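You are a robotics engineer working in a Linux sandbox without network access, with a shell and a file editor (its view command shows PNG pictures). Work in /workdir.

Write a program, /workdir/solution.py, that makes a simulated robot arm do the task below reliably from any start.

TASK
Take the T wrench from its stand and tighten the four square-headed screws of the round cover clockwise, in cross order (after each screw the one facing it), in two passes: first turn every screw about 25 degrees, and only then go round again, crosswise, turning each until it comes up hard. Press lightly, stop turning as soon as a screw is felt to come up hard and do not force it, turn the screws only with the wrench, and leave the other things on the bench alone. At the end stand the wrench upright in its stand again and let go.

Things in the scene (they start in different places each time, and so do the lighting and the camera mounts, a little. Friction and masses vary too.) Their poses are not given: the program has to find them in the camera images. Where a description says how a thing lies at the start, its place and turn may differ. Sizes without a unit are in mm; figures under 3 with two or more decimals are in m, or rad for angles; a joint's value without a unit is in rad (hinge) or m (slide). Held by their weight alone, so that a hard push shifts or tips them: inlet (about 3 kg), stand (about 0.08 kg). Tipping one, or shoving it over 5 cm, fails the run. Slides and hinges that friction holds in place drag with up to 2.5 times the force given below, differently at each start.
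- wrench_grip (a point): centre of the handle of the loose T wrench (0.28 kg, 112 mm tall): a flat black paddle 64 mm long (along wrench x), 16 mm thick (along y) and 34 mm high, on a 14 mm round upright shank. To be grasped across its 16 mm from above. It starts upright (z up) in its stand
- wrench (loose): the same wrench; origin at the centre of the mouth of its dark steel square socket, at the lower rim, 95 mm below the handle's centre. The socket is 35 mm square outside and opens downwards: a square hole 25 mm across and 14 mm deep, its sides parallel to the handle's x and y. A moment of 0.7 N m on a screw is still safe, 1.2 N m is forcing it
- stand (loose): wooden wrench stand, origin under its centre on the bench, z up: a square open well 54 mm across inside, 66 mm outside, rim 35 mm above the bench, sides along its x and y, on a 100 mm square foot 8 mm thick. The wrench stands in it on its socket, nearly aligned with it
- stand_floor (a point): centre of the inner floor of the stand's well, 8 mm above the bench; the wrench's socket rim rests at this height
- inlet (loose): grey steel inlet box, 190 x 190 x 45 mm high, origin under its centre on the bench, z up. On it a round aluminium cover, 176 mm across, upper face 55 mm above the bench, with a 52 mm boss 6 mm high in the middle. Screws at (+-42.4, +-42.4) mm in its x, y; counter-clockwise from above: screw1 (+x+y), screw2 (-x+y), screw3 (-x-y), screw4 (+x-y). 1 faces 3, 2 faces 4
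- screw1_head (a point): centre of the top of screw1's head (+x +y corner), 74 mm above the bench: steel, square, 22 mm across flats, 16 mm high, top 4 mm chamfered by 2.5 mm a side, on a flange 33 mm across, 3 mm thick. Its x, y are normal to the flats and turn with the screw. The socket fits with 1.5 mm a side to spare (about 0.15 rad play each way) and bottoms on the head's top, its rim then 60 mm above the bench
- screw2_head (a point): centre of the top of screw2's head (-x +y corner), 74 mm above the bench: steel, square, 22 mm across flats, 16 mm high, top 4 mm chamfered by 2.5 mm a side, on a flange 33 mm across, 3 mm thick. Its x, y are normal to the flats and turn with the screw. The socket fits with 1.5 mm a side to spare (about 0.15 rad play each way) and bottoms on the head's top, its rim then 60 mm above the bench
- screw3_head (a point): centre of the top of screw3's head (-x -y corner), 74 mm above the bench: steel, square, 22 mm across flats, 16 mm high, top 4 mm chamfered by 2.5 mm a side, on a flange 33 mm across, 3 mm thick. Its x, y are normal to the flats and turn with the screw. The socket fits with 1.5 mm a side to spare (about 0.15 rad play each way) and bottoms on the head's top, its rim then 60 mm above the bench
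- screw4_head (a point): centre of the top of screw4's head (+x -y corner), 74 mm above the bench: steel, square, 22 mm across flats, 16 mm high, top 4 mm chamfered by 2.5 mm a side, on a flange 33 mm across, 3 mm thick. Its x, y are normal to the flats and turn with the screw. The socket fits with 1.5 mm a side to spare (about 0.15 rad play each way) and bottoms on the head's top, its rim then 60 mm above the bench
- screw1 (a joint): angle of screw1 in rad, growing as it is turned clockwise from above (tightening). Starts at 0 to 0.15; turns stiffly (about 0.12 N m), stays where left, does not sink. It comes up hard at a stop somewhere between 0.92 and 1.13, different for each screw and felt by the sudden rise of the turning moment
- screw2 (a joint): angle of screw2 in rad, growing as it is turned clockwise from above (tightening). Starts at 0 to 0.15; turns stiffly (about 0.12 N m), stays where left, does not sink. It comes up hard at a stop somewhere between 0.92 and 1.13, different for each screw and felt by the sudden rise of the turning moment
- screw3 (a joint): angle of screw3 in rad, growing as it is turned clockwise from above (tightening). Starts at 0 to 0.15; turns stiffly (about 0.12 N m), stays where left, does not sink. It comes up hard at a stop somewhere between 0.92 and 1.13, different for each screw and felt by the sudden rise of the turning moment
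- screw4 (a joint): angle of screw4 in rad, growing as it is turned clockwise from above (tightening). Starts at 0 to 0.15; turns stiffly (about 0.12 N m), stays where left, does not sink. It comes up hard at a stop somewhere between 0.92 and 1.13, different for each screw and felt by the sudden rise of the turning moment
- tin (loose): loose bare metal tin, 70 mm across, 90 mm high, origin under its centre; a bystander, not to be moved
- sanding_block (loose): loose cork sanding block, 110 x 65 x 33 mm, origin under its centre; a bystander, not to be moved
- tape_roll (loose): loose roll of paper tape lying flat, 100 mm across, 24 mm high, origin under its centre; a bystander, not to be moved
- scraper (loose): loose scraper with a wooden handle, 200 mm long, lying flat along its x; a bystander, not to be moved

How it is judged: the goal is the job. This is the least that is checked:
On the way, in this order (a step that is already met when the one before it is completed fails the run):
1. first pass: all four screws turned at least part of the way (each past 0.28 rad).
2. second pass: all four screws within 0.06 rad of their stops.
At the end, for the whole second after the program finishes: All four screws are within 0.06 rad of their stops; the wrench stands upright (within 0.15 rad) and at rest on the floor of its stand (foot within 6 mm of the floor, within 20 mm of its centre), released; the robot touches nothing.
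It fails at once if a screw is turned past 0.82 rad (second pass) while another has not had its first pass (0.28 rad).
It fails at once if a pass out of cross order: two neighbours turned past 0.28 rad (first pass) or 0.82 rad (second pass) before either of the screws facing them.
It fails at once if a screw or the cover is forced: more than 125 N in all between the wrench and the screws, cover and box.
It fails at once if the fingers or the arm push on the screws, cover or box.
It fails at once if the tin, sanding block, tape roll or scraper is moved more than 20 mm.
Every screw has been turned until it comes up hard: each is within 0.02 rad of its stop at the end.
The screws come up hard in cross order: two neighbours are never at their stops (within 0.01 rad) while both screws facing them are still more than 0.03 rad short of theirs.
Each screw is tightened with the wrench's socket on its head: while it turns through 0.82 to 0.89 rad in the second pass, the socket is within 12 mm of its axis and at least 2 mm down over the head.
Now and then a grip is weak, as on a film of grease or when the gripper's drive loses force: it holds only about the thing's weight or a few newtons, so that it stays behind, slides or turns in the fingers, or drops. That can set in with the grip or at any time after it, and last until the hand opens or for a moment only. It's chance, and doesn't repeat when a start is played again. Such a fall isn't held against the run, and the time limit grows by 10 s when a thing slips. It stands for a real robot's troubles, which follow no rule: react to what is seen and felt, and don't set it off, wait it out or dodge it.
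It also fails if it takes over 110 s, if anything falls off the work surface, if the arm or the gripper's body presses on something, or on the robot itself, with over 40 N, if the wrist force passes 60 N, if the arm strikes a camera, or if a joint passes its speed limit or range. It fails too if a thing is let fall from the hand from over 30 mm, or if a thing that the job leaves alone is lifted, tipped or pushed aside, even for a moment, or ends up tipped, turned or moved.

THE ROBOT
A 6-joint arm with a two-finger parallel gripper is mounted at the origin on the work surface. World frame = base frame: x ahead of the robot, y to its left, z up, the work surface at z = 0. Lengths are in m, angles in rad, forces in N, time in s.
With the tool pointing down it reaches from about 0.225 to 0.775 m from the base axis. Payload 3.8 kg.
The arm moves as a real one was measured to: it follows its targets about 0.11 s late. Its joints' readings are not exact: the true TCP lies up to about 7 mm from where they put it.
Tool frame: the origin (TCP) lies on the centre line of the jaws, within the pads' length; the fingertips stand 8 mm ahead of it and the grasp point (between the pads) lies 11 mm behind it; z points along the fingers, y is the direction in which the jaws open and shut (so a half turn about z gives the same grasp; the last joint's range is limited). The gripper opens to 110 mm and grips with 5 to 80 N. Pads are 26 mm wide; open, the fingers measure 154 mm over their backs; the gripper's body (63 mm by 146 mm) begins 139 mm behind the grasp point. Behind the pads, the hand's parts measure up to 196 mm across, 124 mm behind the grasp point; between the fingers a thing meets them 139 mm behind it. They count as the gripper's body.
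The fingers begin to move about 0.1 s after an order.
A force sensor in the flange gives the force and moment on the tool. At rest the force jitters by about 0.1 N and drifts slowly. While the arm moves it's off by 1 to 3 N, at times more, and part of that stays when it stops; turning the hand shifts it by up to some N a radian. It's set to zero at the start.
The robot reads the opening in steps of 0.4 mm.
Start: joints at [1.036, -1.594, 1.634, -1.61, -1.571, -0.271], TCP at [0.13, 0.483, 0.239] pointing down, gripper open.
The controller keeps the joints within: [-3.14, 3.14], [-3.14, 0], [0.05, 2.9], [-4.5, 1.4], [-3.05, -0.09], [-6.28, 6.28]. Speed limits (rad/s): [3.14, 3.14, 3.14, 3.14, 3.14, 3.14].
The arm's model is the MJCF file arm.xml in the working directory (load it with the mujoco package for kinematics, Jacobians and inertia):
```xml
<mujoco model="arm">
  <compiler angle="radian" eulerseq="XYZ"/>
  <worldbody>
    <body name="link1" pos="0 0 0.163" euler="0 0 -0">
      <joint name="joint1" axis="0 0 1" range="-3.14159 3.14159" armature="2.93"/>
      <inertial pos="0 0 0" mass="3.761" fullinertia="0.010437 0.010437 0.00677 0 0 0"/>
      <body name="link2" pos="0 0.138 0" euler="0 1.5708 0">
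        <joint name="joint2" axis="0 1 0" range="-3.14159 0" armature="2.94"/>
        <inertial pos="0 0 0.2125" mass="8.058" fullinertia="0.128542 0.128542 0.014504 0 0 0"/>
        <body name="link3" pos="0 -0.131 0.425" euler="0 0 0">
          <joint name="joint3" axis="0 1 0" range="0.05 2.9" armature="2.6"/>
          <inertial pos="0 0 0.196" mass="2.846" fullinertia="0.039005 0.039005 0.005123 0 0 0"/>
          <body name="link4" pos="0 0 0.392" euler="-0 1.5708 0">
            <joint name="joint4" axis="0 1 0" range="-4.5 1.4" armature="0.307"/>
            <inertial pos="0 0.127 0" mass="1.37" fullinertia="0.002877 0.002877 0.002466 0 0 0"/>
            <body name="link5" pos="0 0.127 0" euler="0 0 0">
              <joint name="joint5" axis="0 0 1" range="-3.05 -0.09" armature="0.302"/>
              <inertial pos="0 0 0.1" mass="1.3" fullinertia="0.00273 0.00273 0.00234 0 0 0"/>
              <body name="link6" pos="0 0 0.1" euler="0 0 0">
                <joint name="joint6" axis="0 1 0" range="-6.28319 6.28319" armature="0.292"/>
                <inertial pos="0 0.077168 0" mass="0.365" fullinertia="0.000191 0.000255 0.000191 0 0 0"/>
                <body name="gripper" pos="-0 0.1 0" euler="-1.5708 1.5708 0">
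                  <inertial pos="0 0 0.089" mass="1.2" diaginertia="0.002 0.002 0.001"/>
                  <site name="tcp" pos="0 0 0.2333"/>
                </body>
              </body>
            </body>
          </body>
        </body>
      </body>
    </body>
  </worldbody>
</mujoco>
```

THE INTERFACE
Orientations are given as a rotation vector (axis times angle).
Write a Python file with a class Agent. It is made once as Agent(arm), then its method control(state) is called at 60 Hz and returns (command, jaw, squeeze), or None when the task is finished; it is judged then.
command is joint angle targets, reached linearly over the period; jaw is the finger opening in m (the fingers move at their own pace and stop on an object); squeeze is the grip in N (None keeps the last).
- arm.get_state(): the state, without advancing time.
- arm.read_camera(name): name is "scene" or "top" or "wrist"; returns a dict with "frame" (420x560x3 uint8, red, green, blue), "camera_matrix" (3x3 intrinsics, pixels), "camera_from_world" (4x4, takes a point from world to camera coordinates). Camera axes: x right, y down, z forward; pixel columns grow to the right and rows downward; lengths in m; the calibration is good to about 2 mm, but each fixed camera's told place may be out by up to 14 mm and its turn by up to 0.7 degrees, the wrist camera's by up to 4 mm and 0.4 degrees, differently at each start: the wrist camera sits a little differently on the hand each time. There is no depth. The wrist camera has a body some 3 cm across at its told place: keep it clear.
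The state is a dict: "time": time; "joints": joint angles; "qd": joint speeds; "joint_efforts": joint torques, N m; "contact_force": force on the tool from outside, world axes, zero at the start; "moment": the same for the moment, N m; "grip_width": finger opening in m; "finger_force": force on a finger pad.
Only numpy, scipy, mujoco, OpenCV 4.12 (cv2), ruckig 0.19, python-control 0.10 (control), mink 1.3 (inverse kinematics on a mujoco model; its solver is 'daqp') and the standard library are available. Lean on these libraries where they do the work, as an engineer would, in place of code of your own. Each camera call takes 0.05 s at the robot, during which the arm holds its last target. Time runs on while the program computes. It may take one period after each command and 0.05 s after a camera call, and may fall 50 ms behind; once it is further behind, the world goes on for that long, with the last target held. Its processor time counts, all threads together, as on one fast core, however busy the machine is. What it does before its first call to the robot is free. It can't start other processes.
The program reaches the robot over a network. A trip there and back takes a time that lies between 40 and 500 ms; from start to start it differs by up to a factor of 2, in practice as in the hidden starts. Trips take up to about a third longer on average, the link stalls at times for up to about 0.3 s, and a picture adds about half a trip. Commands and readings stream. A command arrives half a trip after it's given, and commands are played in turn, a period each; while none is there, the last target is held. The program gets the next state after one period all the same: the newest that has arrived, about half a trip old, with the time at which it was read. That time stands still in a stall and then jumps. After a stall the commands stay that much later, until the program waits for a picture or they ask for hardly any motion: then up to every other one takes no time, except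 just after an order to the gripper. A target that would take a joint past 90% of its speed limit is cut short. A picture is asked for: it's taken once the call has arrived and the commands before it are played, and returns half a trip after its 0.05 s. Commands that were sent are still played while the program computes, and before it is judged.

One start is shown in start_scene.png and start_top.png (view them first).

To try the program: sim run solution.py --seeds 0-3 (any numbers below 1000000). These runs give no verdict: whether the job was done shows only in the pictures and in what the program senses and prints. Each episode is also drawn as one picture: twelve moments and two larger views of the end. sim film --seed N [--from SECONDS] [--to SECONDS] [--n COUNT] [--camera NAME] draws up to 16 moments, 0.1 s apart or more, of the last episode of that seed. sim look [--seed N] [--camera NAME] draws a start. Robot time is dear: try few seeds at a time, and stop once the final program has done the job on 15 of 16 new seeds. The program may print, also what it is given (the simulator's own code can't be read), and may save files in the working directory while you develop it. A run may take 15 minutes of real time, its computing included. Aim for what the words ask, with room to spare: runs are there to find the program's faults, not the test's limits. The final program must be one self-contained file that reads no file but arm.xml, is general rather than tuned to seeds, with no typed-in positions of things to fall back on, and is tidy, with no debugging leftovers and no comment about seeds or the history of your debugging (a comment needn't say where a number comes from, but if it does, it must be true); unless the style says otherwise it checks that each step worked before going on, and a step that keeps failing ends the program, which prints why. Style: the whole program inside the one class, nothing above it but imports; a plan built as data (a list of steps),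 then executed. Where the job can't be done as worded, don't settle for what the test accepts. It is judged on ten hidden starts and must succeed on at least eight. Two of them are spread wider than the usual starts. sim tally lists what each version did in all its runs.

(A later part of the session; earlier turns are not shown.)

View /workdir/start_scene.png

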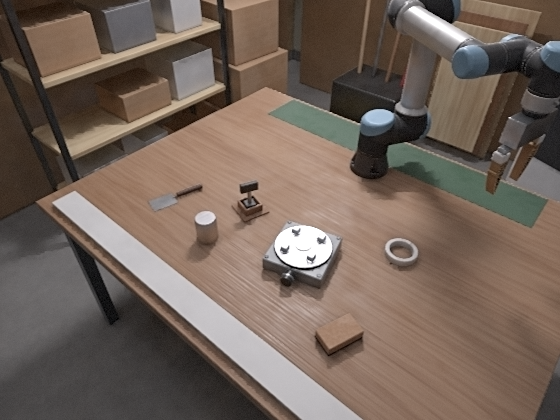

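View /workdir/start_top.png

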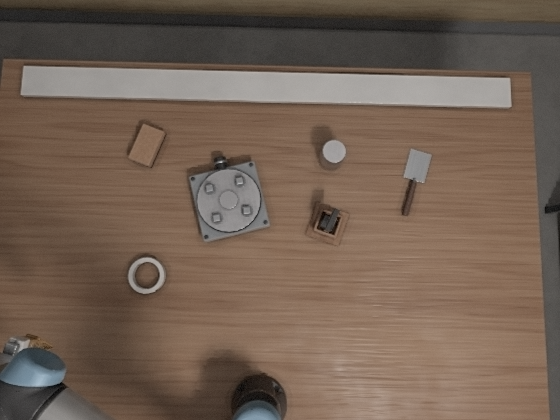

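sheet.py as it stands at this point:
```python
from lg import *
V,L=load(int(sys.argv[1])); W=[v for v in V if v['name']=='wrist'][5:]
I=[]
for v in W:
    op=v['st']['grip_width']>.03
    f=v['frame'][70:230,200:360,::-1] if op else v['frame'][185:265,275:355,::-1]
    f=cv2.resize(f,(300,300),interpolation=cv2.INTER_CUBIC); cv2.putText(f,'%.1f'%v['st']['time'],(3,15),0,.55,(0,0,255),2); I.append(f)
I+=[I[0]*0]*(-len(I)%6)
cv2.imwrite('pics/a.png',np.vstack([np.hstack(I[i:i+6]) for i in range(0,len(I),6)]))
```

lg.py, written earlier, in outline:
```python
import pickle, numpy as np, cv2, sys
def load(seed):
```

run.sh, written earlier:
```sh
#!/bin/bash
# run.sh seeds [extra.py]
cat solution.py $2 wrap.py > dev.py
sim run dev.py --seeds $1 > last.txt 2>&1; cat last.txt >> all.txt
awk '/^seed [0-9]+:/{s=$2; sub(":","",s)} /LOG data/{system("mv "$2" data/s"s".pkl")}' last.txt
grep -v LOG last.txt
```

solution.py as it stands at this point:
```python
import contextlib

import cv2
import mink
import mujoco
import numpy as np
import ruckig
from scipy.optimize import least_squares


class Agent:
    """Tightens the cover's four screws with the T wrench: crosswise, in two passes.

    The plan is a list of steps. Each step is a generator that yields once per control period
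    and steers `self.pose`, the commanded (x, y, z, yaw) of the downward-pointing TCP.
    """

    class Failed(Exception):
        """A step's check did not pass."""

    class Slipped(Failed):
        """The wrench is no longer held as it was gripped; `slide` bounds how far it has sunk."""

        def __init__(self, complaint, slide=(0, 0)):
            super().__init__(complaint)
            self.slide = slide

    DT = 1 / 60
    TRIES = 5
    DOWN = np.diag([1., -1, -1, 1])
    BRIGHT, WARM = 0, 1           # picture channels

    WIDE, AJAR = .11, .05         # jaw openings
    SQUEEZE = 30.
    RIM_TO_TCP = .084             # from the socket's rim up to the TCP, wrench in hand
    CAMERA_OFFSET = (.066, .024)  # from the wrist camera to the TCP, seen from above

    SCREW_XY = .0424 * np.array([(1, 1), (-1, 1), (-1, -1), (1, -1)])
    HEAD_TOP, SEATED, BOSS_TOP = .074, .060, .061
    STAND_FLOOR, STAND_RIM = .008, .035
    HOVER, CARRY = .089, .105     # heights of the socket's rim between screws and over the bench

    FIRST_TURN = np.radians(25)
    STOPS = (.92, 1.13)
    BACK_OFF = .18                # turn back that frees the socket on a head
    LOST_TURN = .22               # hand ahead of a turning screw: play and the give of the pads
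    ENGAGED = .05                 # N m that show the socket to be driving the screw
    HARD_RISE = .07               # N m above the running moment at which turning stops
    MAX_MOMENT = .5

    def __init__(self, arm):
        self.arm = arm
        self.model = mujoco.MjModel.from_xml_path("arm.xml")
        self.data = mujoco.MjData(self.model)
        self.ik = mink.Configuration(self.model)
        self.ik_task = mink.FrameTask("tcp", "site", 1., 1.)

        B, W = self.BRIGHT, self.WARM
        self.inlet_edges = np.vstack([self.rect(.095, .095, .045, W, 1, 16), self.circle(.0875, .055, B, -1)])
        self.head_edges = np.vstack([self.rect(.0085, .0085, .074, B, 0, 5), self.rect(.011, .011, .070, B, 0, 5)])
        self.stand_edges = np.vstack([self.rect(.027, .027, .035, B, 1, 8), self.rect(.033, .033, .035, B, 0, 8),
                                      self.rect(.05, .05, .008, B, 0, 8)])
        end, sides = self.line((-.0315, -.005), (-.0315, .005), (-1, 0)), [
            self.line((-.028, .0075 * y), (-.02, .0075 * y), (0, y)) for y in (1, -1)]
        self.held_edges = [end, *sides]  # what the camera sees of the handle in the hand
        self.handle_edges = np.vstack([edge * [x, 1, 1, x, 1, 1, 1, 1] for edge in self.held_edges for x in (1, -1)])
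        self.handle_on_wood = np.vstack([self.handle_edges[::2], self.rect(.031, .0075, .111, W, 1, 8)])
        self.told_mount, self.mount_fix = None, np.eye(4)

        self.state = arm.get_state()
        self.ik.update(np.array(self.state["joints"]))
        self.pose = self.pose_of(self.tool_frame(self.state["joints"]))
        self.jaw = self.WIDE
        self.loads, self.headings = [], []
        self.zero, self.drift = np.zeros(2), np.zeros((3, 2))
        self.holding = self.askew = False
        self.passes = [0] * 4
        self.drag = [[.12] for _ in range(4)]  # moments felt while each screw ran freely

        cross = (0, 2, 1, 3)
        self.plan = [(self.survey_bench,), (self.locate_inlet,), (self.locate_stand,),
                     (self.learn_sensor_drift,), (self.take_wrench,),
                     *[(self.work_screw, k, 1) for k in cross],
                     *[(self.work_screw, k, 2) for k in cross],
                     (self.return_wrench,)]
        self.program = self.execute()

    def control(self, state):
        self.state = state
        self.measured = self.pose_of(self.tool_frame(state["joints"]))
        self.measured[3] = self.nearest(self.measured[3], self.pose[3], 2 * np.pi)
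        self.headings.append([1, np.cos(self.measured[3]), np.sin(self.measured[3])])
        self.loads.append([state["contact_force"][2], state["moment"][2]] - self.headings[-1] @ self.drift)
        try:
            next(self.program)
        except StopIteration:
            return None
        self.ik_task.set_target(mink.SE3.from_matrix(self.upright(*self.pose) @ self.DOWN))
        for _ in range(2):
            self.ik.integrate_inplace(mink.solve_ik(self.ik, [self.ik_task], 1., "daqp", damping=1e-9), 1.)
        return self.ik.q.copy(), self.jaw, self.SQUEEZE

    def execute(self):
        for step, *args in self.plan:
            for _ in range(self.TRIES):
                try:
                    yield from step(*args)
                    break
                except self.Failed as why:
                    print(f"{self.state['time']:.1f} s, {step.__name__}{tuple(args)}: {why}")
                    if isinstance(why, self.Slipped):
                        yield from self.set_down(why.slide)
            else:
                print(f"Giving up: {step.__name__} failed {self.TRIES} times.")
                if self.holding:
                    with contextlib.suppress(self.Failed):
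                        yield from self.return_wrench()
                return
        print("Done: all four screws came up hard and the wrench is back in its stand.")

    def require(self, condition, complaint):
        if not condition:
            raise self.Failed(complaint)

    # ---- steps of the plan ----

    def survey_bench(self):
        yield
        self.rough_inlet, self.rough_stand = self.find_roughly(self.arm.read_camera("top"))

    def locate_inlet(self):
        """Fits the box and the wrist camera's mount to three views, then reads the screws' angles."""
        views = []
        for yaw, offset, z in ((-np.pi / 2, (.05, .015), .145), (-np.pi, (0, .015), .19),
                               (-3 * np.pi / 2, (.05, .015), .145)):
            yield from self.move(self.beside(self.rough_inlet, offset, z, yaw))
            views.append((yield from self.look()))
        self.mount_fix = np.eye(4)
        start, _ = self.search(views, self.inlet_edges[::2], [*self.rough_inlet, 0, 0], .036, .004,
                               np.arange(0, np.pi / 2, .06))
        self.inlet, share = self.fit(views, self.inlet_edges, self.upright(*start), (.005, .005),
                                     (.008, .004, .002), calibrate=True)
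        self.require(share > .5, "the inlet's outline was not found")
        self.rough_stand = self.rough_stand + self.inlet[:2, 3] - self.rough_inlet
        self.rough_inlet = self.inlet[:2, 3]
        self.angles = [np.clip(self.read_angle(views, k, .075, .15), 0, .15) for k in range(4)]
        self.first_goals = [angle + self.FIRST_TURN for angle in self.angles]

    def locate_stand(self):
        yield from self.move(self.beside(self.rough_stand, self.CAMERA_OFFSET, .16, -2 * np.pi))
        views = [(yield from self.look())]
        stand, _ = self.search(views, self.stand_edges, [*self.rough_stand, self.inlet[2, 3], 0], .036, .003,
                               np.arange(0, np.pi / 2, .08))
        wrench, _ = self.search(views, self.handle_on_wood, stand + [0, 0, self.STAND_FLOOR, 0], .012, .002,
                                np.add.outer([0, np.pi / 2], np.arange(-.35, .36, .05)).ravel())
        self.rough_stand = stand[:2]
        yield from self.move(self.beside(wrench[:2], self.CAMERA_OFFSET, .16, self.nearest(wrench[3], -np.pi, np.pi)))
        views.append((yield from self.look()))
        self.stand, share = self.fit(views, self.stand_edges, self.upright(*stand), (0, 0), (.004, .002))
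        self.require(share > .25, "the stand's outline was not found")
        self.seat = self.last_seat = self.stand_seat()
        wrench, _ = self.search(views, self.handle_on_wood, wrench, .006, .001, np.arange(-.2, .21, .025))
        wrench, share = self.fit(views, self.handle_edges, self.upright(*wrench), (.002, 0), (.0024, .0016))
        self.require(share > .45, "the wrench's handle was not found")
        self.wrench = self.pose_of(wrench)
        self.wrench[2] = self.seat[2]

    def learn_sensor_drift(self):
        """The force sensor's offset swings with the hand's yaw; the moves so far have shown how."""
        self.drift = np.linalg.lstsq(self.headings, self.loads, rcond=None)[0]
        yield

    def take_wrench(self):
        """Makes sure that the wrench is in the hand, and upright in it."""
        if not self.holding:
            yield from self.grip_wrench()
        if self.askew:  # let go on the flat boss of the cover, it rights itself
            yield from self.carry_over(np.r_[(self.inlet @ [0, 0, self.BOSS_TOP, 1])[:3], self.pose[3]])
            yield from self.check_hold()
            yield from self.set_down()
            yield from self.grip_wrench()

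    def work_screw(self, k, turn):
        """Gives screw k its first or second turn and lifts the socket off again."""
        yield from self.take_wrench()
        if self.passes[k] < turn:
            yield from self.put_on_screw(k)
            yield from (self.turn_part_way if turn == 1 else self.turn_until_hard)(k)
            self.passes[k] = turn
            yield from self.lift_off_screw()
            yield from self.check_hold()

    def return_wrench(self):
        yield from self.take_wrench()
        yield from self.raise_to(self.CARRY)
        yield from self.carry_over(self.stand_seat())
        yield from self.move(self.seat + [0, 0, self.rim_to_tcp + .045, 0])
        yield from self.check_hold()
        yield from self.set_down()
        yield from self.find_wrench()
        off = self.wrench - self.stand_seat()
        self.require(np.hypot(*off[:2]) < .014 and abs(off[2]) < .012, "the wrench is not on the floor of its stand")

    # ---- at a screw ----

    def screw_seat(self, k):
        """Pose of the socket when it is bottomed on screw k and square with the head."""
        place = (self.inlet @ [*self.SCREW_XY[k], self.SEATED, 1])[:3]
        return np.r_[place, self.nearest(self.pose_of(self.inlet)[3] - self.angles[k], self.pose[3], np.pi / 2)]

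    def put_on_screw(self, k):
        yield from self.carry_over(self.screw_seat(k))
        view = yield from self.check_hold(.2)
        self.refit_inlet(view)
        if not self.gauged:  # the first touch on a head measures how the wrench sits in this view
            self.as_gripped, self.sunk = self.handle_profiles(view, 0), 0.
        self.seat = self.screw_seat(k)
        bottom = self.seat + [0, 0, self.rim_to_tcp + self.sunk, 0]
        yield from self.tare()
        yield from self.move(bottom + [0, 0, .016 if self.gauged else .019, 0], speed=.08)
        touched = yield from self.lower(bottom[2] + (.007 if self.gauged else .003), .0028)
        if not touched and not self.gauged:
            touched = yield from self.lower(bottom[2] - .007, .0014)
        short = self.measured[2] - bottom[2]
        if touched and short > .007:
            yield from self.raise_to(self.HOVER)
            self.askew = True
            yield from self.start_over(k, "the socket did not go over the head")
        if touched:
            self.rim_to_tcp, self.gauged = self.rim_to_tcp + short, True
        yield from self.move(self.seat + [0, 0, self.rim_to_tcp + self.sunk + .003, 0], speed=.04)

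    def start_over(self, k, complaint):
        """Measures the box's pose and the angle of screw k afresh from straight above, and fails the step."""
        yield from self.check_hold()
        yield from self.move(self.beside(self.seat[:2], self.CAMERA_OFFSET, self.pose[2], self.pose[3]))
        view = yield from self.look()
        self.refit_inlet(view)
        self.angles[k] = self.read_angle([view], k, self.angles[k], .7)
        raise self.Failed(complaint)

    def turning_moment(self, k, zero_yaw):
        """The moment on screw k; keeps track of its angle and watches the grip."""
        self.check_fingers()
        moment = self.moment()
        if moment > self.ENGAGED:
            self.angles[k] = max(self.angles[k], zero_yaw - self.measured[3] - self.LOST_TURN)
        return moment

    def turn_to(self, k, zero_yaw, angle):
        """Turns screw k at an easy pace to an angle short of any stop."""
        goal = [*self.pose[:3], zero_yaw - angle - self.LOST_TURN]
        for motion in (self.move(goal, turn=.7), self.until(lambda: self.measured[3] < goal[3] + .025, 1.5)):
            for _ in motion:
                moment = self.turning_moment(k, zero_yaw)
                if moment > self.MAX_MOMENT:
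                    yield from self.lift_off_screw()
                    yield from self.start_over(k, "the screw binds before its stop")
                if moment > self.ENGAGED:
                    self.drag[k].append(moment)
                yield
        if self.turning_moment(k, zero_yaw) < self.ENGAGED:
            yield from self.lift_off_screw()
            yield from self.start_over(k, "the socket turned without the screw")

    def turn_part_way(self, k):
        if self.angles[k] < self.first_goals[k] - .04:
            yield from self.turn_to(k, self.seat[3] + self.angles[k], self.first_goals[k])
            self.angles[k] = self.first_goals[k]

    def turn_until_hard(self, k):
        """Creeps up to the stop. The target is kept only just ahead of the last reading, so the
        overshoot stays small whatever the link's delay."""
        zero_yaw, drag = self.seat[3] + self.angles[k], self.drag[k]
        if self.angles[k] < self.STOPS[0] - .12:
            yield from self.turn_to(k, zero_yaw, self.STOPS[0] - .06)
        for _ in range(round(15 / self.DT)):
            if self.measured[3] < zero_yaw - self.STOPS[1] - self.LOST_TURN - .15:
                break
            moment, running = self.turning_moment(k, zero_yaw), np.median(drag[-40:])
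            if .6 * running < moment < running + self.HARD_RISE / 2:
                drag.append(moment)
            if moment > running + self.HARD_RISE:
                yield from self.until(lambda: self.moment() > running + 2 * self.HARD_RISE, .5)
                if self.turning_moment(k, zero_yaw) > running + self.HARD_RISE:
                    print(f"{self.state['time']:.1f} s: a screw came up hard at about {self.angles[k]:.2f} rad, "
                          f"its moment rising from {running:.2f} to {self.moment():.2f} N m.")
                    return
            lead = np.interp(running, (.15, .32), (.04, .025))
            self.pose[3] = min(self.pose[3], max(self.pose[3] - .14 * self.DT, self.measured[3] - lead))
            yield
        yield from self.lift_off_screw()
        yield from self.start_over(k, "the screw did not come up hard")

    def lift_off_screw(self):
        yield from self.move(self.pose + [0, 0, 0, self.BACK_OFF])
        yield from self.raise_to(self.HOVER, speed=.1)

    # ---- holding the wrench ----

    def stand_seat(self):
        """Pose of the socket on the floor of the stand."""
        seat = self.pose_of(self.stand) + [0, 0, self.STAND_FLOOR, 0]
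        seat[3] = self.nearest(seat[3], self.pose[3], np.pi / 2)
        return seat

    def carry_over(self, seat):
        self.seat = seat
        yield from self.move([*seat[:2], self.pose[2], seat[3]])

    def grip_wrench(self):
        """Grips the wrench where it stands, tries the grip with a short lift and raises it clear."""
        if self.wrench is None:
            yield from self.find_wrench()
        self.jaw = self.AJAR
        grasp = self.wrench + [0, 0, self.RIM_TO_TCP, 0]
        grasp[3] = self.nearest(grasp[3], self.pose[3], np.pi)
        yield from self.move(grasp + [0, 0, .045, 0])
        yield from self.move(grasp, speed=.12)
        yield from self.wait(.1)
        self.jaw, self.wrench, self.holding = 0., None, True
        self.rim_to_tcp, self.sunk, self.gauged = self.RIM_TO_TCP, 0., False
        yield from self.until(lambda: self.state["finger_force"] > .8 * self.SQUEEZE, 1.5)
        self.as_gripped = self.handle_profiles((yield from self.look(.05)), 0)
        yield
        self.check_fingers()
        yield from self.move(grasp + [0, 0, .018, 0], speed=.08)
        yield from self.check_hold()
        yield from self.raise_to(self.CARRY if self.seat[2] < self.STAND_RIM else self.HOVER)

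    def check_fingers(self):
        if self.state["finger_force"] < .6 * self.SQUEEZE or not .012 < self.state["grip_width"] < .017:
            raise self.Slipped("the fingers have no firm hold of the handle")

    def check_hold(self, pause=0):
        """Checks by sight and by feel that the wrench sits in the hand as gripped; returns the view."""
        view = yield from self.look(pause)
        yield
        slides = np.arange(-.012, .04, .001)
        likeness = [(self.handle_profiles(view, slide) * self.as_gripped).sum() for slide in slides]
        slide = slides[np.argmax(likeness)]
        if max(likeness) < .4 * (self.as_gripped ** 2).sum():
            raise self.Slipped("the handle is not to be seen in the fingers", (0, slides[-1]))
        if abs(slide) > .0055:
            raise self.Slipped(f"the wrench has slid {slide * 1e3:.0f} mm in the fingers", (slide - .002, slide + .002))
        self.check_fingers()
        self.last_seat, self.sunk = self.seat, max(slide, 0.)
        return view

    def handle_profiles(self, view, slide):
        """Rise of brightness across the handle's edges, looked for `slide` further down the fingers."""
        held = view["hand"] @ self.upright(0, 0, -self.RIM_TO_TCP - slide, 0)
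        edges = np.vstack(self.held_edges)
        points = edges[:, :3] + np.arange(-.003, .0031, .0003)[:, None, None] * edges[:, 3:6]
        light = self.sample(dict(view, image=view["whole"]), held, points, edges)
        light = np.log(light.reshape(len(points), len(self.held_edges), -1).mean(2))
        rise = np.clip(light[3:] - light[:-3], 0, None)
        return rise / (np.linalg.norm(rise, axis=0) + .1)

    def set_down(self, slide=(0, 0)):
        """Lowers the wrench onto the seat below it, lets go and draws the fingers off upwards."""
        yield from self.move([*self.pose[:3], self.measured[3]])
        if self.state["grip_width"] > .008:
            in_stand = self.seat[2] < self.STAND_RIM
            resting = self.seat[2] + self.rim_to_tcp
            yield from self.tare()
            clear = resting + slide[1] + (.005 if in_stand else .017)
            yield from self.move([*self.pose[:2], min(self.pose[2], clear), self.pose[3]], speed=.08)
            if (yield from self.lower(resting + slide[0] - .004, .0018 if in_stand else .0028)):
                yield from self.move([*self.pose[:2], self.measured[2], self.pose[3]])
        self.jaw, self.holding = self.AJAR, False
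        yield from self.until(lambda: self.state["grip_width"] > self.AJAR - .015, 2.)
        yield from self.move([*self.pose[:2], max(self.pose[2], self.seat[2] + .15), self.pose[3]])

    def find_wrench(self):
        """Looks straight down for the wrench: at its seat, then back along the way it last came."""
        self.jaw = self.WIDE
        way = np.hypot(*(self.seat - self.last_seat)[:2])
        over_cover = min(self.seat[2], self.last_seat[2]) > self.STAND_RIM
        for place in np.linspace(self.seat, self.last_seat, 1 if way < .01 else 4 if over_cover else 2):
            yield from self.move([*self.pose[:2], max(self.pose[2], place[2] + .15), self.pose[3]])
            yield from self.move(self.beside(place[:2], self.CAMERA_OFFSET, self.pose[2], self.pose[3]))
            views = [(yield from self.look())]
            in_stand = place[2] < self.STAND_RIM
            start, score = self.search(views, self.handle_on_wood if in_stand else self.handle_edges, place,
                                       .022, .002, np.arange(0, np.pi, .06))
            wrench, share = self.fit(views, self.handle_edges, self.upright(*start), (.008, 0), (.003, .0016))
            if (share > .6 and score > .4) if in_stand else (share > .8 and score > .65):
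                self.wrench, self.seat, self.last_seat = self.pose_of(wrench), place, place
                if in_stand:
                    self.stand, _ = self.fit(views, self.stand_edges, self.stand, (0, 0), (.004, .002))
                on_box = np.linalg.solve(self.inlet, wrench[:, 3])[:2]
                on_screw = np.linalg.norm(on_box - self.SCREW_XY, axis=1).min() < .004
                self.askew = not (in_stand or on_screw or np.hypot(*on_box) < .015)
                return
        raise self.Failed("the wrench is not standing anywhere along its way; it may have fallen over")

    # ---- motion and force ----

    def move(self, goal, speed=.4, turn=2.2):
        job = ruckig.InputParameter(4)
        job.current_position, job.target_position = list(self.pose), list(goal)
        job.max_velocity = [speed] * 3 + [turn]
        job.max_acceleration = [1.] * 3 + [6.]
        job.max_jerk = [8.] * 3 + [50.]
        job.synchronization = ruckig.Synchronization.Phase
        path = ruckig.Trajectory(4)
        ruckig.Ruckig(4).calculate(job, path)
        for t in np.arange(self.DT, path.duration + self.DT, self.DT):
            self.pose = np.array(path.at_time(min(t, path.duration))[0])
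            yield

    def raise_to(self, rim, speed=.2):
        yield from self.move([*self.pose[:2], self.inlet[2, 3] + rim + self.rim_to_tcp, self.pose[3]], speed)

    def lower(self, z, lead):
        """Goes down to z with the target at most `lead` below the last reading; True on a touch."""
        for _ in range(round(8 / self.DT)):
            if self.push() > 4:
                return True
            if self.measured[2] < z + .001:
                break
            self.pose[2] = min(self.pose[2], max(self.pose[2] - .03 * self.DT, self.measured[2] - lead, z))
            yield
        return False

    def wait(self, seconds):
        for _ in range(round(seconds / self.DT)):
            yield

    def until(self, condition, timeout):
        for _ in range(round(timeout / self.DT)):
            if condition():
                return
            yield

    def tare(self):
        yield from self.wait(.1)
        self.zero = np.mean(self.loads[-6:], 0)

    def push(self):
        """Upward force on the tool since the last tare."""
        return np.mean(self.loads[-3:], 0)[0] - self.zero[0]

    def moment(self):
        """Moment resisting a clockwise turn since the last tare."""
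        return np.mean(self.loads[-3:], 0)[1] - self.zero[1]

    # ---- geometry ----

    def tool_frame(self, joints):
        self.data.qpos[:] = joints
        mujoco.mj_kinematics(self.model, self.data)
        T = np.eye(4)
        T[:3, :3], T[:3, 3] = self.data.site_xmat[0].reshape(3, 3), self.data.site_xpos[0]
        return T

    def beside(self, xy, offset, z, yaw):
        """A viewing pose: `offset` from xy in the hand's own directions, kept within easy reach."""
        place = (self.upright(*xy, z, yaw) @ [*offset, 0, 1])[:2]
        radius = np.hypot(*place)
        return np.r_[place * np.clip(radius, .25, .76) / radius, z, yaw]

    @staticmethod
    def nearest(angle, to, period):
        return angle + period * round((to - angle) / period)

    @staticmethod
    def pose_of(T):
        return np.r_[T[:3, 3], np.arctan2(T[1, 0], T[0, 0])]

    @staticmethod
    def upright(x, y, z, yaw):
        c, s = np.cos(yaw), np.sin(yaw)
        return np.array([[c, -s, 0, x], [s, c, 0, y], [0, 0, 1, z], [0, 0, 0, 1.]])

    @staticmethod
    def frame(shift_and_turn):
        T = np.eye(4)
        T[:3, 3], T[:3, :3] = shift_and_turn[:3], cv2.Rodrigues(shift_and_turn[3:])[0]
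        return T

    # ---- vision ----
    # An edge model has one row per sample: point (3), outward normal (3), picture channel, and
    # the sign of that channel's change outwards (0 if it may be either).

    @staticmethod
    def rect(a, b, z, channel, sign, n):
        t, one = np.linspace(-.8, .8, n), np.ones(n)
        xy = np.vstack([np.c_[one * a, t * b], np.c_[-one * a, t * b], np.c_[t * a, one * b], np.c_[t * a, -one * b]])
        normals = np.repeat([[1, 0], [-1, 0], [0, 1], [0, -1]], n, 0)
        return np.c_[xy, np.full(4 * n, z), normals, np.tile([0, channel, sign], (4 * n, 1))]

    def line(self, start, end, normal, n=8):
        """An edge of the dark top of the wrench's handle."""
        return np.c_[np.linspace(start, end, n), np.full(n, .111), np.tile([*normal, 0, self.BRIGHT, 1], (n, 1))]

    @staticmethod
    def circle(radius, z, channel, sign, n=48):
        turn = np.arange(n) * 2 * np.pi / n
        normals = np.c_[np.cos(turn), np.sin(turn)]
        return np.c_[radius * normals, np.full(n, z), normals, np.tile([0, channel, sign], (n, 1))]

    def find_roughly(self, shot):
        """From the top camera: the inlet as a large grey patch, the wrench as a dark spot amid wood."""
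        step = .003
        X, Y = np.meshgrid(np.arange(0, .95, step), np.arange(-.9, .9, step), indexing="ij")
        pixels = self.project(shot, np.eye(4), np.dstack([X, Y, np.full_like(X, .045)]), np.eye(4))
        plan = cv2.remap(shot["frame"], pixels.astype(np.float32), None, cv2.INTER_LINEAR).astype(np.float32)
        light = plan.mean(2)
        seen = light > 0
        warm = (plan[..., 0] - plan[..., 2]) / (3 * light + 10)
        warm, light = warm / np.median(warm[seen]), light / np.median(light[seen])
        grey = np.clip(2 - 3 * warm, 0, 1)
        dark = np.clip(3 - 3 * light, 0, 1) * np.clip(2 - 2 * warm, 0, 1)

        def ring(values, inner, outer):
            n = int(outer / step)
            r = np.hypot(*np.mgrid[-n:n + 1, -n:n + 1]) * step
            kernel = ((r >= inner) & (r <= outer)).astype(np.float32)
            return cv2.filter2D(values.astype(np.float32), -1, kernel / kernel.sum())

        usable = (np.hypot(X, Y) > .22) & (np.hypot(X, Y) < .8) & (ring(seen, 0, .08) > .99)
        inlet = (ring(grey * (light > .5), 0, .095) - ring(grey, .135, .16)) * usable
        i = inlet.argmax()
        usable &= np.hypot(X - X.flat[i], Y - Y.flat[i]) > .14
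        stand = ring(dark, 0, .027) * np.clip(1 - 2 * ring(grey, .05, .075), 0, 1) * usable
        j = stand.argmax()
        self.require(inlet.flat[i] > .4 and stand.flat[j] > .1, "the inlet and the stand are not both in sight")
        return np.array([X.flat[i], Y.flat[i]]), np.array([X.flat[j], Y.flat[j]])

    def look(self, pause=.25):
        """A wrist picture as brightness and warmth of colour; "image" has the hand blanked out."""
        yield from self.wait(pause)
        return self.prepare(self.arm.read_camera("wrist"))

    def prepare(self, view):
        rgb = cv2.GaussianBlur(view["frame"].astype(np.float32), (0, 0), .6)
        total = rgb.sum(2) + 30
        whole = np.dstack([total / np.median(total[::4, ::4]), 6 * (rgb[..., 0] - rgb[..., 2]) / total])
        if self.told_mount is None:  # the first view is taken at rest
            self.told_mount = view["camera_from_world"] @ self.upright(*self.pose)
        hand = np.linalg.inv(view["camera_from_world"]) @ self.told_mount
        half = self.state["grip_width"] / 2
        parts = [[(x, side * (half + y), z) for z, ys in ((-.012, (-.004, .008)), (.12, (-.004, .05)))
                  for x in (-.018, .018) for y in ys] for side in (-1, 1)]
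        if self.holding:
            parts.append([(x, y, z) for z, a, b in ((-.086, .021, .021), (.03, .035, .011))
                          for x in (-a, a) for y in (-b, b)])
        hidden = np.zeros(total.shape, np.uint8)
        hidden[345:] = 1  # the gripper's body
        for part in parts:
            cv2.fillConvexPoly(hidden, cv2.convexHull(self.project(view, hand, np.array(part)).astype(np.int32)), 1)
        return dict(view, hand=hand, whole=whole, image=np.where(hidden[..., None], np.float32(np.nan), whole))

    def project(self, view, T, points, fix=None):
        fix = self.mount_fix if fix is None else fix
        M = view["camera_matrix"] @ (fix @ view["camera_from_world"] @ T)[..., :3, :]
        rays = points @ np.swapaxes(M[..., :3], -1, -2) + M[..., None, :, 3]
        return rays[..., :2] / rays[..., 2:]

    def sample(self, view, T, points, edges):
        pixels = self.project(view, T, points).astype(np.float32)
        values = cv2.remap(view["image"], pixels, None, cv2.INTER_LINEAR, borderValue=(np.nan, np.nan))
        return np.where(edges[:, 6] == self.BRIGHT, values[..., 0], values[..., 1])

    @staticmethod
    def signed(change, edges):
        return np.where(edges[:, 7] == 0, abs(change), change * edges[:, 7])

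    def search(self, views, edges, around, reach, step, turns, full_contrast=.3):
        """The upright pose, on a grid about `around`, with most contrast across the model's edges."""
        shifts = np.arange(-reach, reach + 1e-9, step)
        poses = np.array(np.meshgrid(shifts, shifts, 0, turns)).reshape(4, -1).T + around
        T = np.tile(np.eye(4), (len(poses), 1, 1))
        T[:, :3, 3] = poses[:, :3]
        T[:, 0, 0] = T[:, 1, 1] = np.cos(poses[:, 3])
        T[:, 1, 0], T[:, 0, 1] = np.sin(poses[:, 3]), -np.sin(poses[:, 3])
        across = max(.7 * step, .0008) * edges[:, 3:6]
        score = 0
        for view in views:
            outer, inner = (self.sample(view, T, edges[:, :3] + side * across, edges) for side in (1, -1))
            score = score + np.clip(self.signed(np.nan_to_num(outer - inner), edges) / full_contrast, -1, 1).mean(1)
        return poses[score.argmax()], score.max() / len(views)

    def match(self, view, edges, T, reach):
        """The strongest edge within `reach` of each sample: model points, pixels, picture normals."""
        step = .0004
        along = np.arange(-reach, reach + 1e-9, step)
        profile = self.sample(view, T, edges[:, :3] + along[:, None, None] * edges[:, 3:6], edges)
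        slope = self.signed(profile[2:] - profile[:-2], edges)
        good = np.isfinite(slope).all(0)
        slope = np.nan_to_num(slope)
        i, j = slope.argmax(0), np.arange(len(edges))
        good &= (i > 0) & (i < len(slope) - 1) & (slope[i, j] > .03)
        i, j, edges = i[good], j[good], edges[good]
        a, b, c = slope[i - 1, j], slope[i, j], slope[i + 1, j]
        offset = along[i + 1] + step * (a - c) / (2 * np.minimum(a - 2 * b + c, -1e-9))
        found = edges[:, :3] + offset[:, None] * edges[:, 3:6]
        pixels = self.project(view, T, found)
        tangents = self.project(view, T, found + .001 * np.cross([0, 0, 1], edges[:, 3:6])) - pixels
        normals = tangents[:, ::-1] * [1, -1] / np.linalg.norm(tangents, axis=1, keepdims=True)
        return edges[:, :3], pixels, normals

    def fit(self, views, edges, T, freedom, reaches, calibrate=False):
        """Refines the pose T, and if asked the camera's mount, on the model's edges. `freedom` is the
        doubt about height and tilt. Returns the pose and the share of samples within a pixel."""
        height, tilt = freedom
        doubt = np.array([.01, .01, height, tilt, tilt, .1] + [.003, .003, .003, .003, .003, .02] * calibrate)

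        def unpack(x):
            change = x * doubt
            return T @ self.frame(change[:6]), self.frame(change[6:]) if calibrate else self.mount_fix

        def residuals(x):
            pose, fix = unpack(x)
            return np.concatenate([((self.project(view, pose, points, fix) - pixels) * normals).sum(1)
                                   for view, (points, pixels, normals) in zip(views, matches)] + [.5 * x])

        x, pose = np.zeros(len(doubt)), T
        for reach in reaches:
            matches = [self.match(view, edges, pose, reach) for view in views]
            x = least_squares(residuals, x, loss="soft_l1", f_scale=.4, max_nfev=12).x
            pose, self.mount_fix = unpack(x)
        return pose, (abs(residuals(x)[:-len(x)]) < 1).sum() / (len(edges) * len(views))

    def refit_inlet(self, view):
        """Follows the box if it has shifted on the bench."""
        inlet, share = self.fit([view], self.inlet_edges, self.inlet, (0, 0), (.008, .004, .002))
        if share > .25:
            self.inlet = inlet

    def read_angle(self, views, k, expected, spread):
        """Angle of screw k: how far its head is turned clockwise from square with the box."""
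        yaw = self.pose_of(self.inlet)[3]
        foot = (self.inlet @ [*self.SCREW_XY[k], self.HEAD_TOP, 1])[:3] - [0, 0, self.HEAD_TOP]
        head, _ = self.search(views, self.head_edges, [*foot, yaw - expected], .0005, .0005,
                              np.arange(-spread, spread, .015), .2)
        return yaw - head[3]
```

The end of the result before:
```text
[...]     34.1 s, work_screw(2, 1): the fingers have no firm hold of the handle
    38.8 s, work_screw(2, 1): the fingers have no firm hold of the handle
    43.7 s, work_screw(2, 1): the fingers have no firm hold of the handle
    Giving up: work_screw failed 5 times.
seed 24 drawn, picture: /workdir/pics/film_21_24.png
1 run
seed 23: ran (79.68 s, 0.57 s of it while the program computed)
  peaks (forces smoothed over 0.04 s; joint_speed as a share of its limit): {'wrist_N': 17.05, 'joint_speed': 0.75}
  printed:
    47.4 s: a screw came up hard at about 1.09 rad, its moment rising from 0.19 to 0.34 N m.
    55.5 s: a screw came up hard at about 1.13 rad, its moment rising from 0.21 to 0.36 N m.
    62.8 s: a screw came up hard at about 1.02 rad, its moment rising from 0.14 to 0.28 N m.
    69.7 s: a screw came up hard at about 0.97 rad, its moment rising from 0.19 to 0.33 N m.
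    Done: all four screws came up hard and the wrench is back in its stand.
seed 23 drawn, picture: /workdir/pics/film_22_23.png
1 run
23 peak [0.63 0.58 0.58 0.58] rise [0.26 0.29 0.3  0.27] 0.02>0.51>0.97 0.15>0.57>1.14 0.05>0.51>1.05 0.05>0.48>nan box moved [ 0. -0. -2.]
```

```bash
cd /workdir; python sheet.py 24; python lg.py 24 22 36 pics/b.png; python -c "
from lg import *
import solution
V,L=load(24); V=[v for v in V if v['name']=='wrist']
cv2.imwrite('pics/c.png',np.hstack([cv2.resize(v['frame'][40:330,150:440,::-1],None,fx=2,fy=2) for v in V[9:12]]))"
```

View /workdir/pics/c.png

View /workdir/pics/b.png

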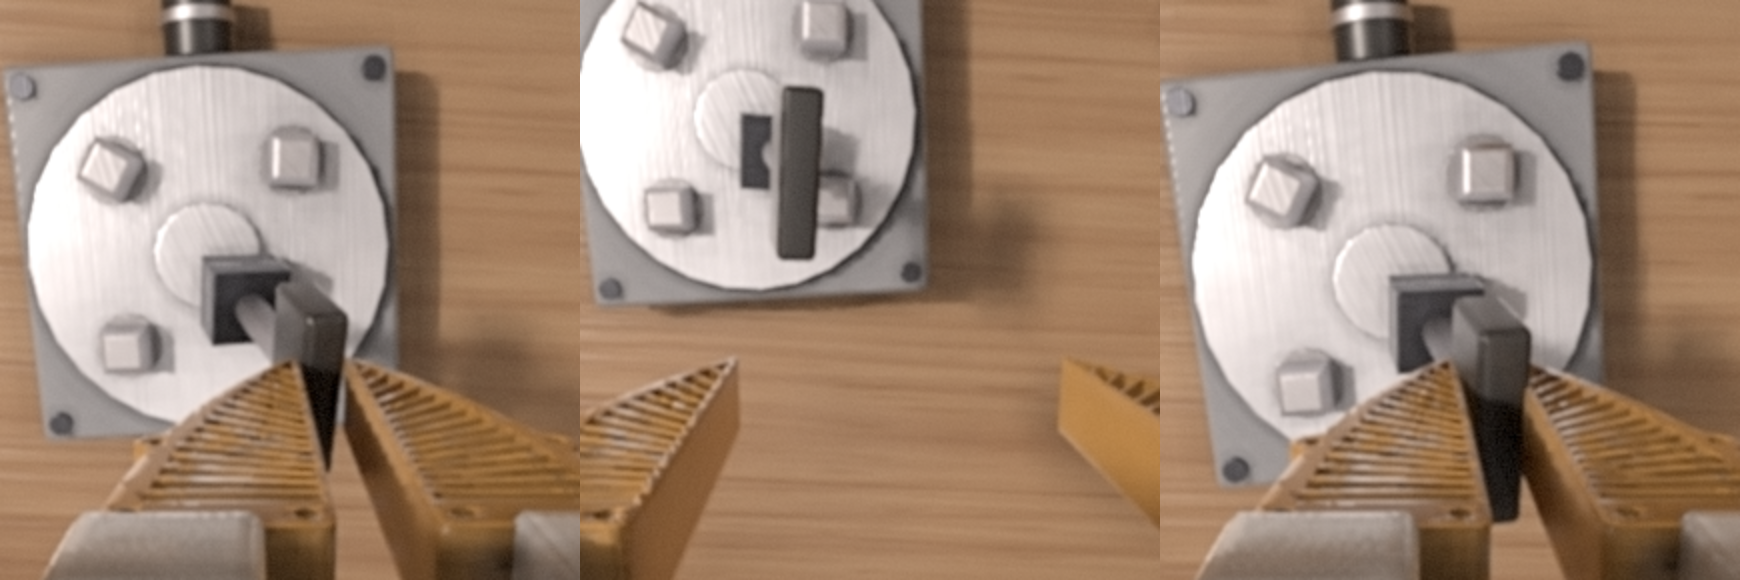

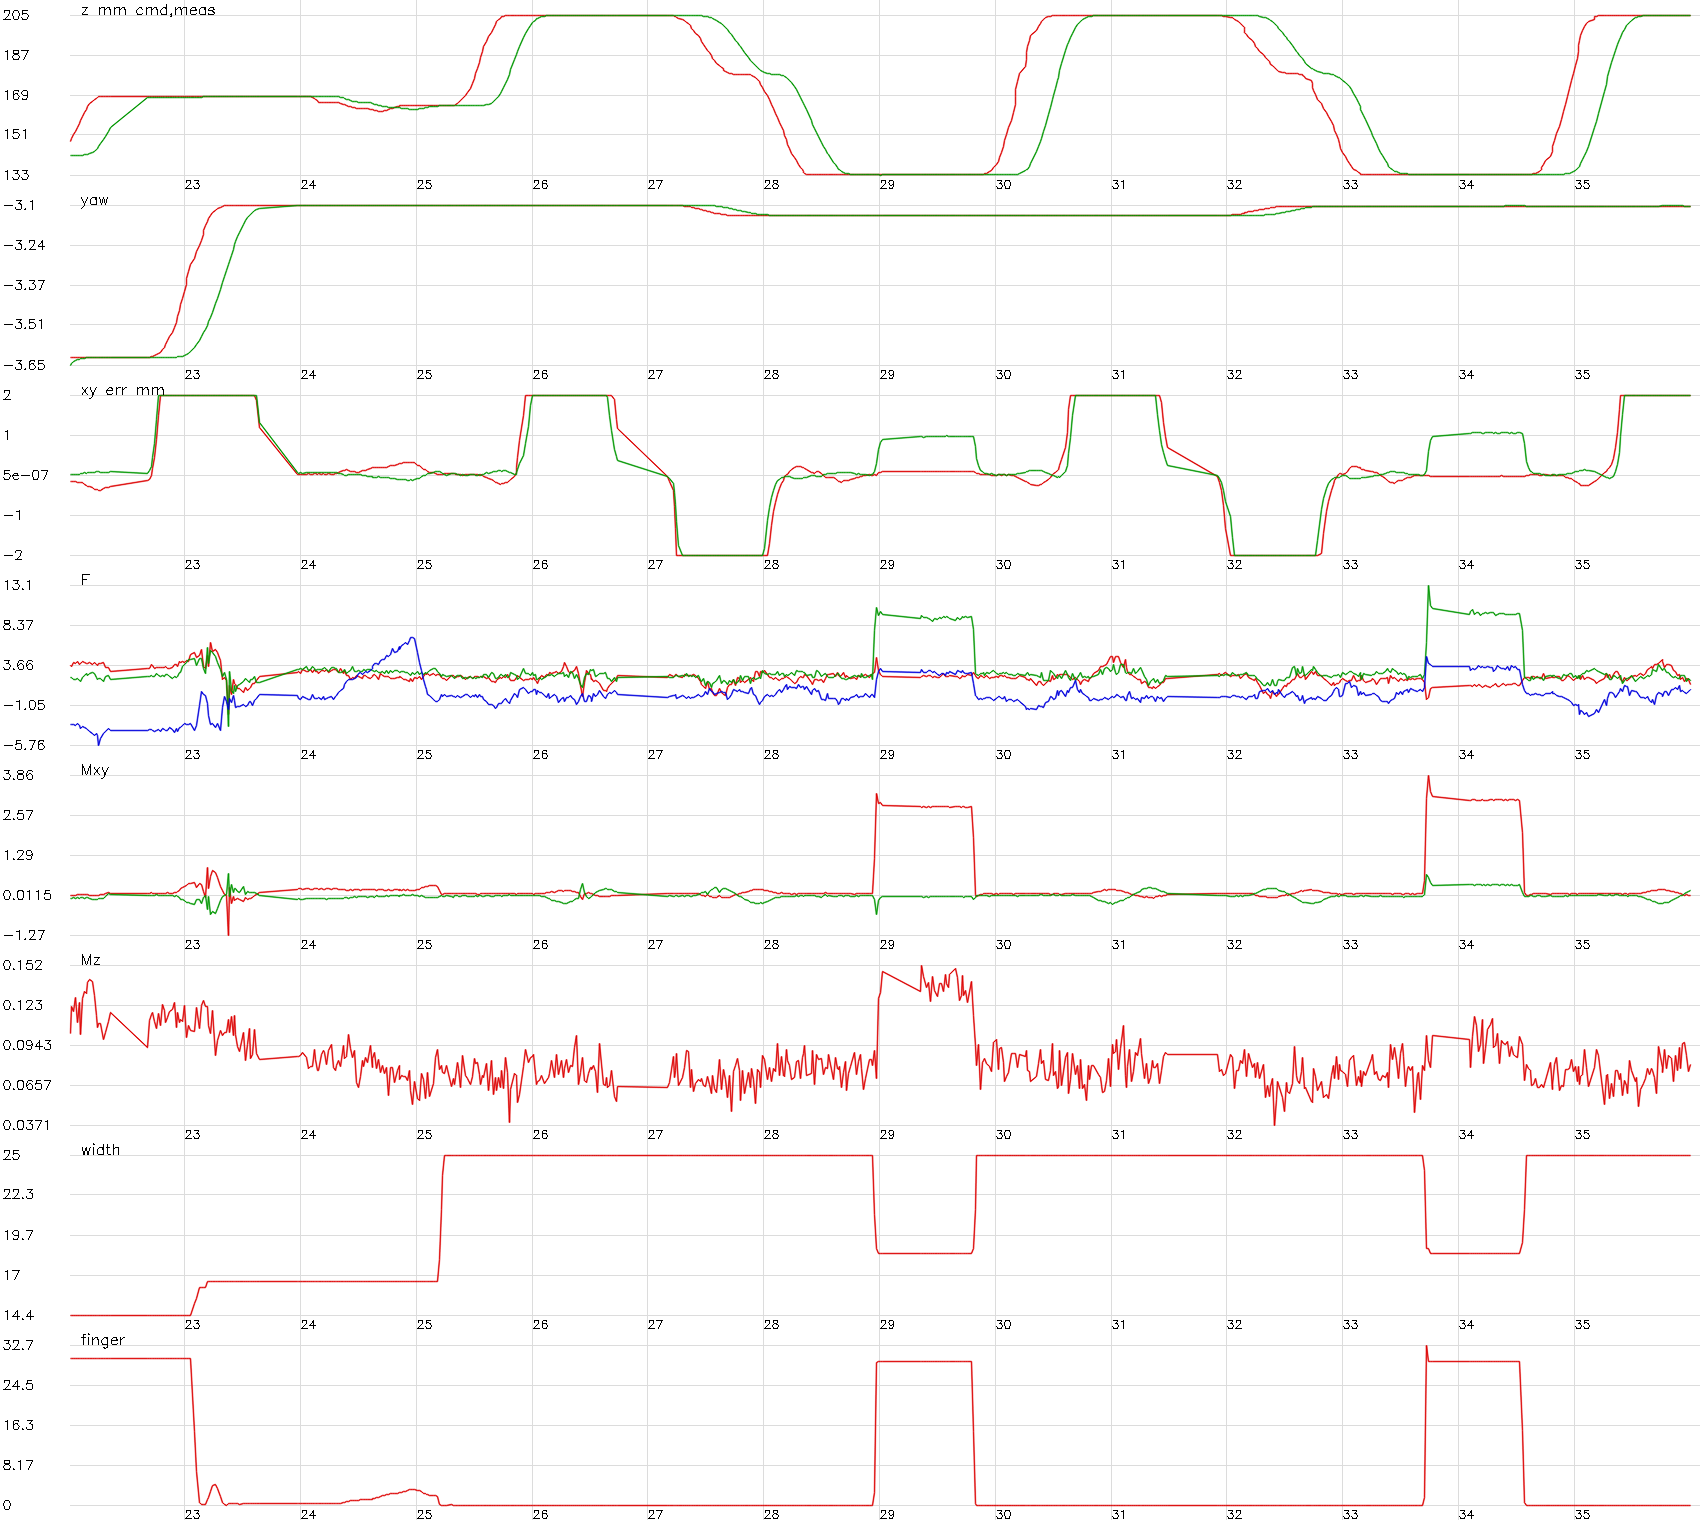

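```bash
cd /workdir; python - <<'E'
exec(open('/workdir/ed.py').read())
rep('''.8 * self.SQUEEZE, 1.5)
''','''.8 * self.SQUEEZE, 1.5)
        if self.askew:  # the jaws only close flat on a leaning wrench once it hangs free
            yield from self.move(self.pose + [0, 0, .015, 0], speed=.05)
            yield from self.wait(.2)
''')
rep("self.move(grasp + [0, 0, .018, 0], speed=.08)","self.move(self.pose + [0, 0, .018, 0], speed=.08)")
rep('''        end, sides = self.line((-.0315, -.005), (-.0315, .005), (-1, 0)), [
            self.line((-.028, .0075 * y), (-.02, .0075 * y), (0, y)) for y in (1, -1)]
        self.held_edges = [end, *sides]  # what the camera sees of the handle in the hand
''','''        self.held_edges = [self.line((-.0315, -.005), (-.0315, .005), (-1, 0)),  # the handle's half in view when held
                           *[self.line((-.028, .0075 * y), (-.02, .0075 * y), (0, y)) for y in (1, -1)]]
''')
rep('''        self.holding = self.askew = False
        self.passes = [0] * 4
''','''        self.holding = self.askew = False
        self.wrench = None                     # where it stands, if known and not in the hand
        self.seat = self.last_seat = None      # the socket's resting pose below the hand, and the one before
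        self.passes = [0] * 4
''')
rep("  # let go on the flat boss of the cover, it rights itself","  # it rights itself when let go on the cover's flat boss")
save()
E
./run.sh 24 e3.py; echo "EVENTS=[('put_on_screw/carry_over',2,22,'grease',9999)]; SHORT=3" > e3.py; cat inject.py >> e3.py; ./run.sh 26 e3.py
```

```text
seed 24: ran (37.92 s, 0.82 s of it while the program computed)
  peaks (forces smoothed over 0.04 s; joint_speed as a share of its limit): {'wrist_N': 21.37, 'joint_speed': 0.76}
  printed:
    
    INJECT ('put_on_screw/carry_over', 1, 8, 'grease', 9999) 22.6333
    23.8 s, work_screw(2, 1): the wrench has slid 25 mm in the fingers
    30.7 s, work_screw(2, 1): the wrench has slid 8 mm in the fingers
    34.8 s, work_screw(2, 1): the wrench is not standing anywhere along its way; it may have fallen over
    35.5 s, work_screw(2, 1): the wrench is not standing anywhere along its way; it may have fallen over
    36.1 s, work_screw(2, 1): the wrench is not standing anywhere along its way; it may have fallen over
    Giving up: work_screw failed 5 times.
seed 24 drawn, picture: /workdir/pics/film_23_24.png
1 run
seed 26: ran (52.86 s, 0.65 s of it while the program computed)
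  peaks (forces smoothed over 0.04 s; joint_speed as a share of its limit): {'wrist_N': 14.94, 'joint_speed': 0.75}
  printed:
    
    INJECT ('put_on_screw/carry_over', 2, 22, 'grease', 9999) 29.1833
    30.3 s, work_screw(1, 1): the wrench has slid 29 mm in the fingers
    Done: all four screws came up hard and the wrench is back in its stand.
seed 26 drawn, picture: /workdir/pics/film_24_26.png
1 run
```

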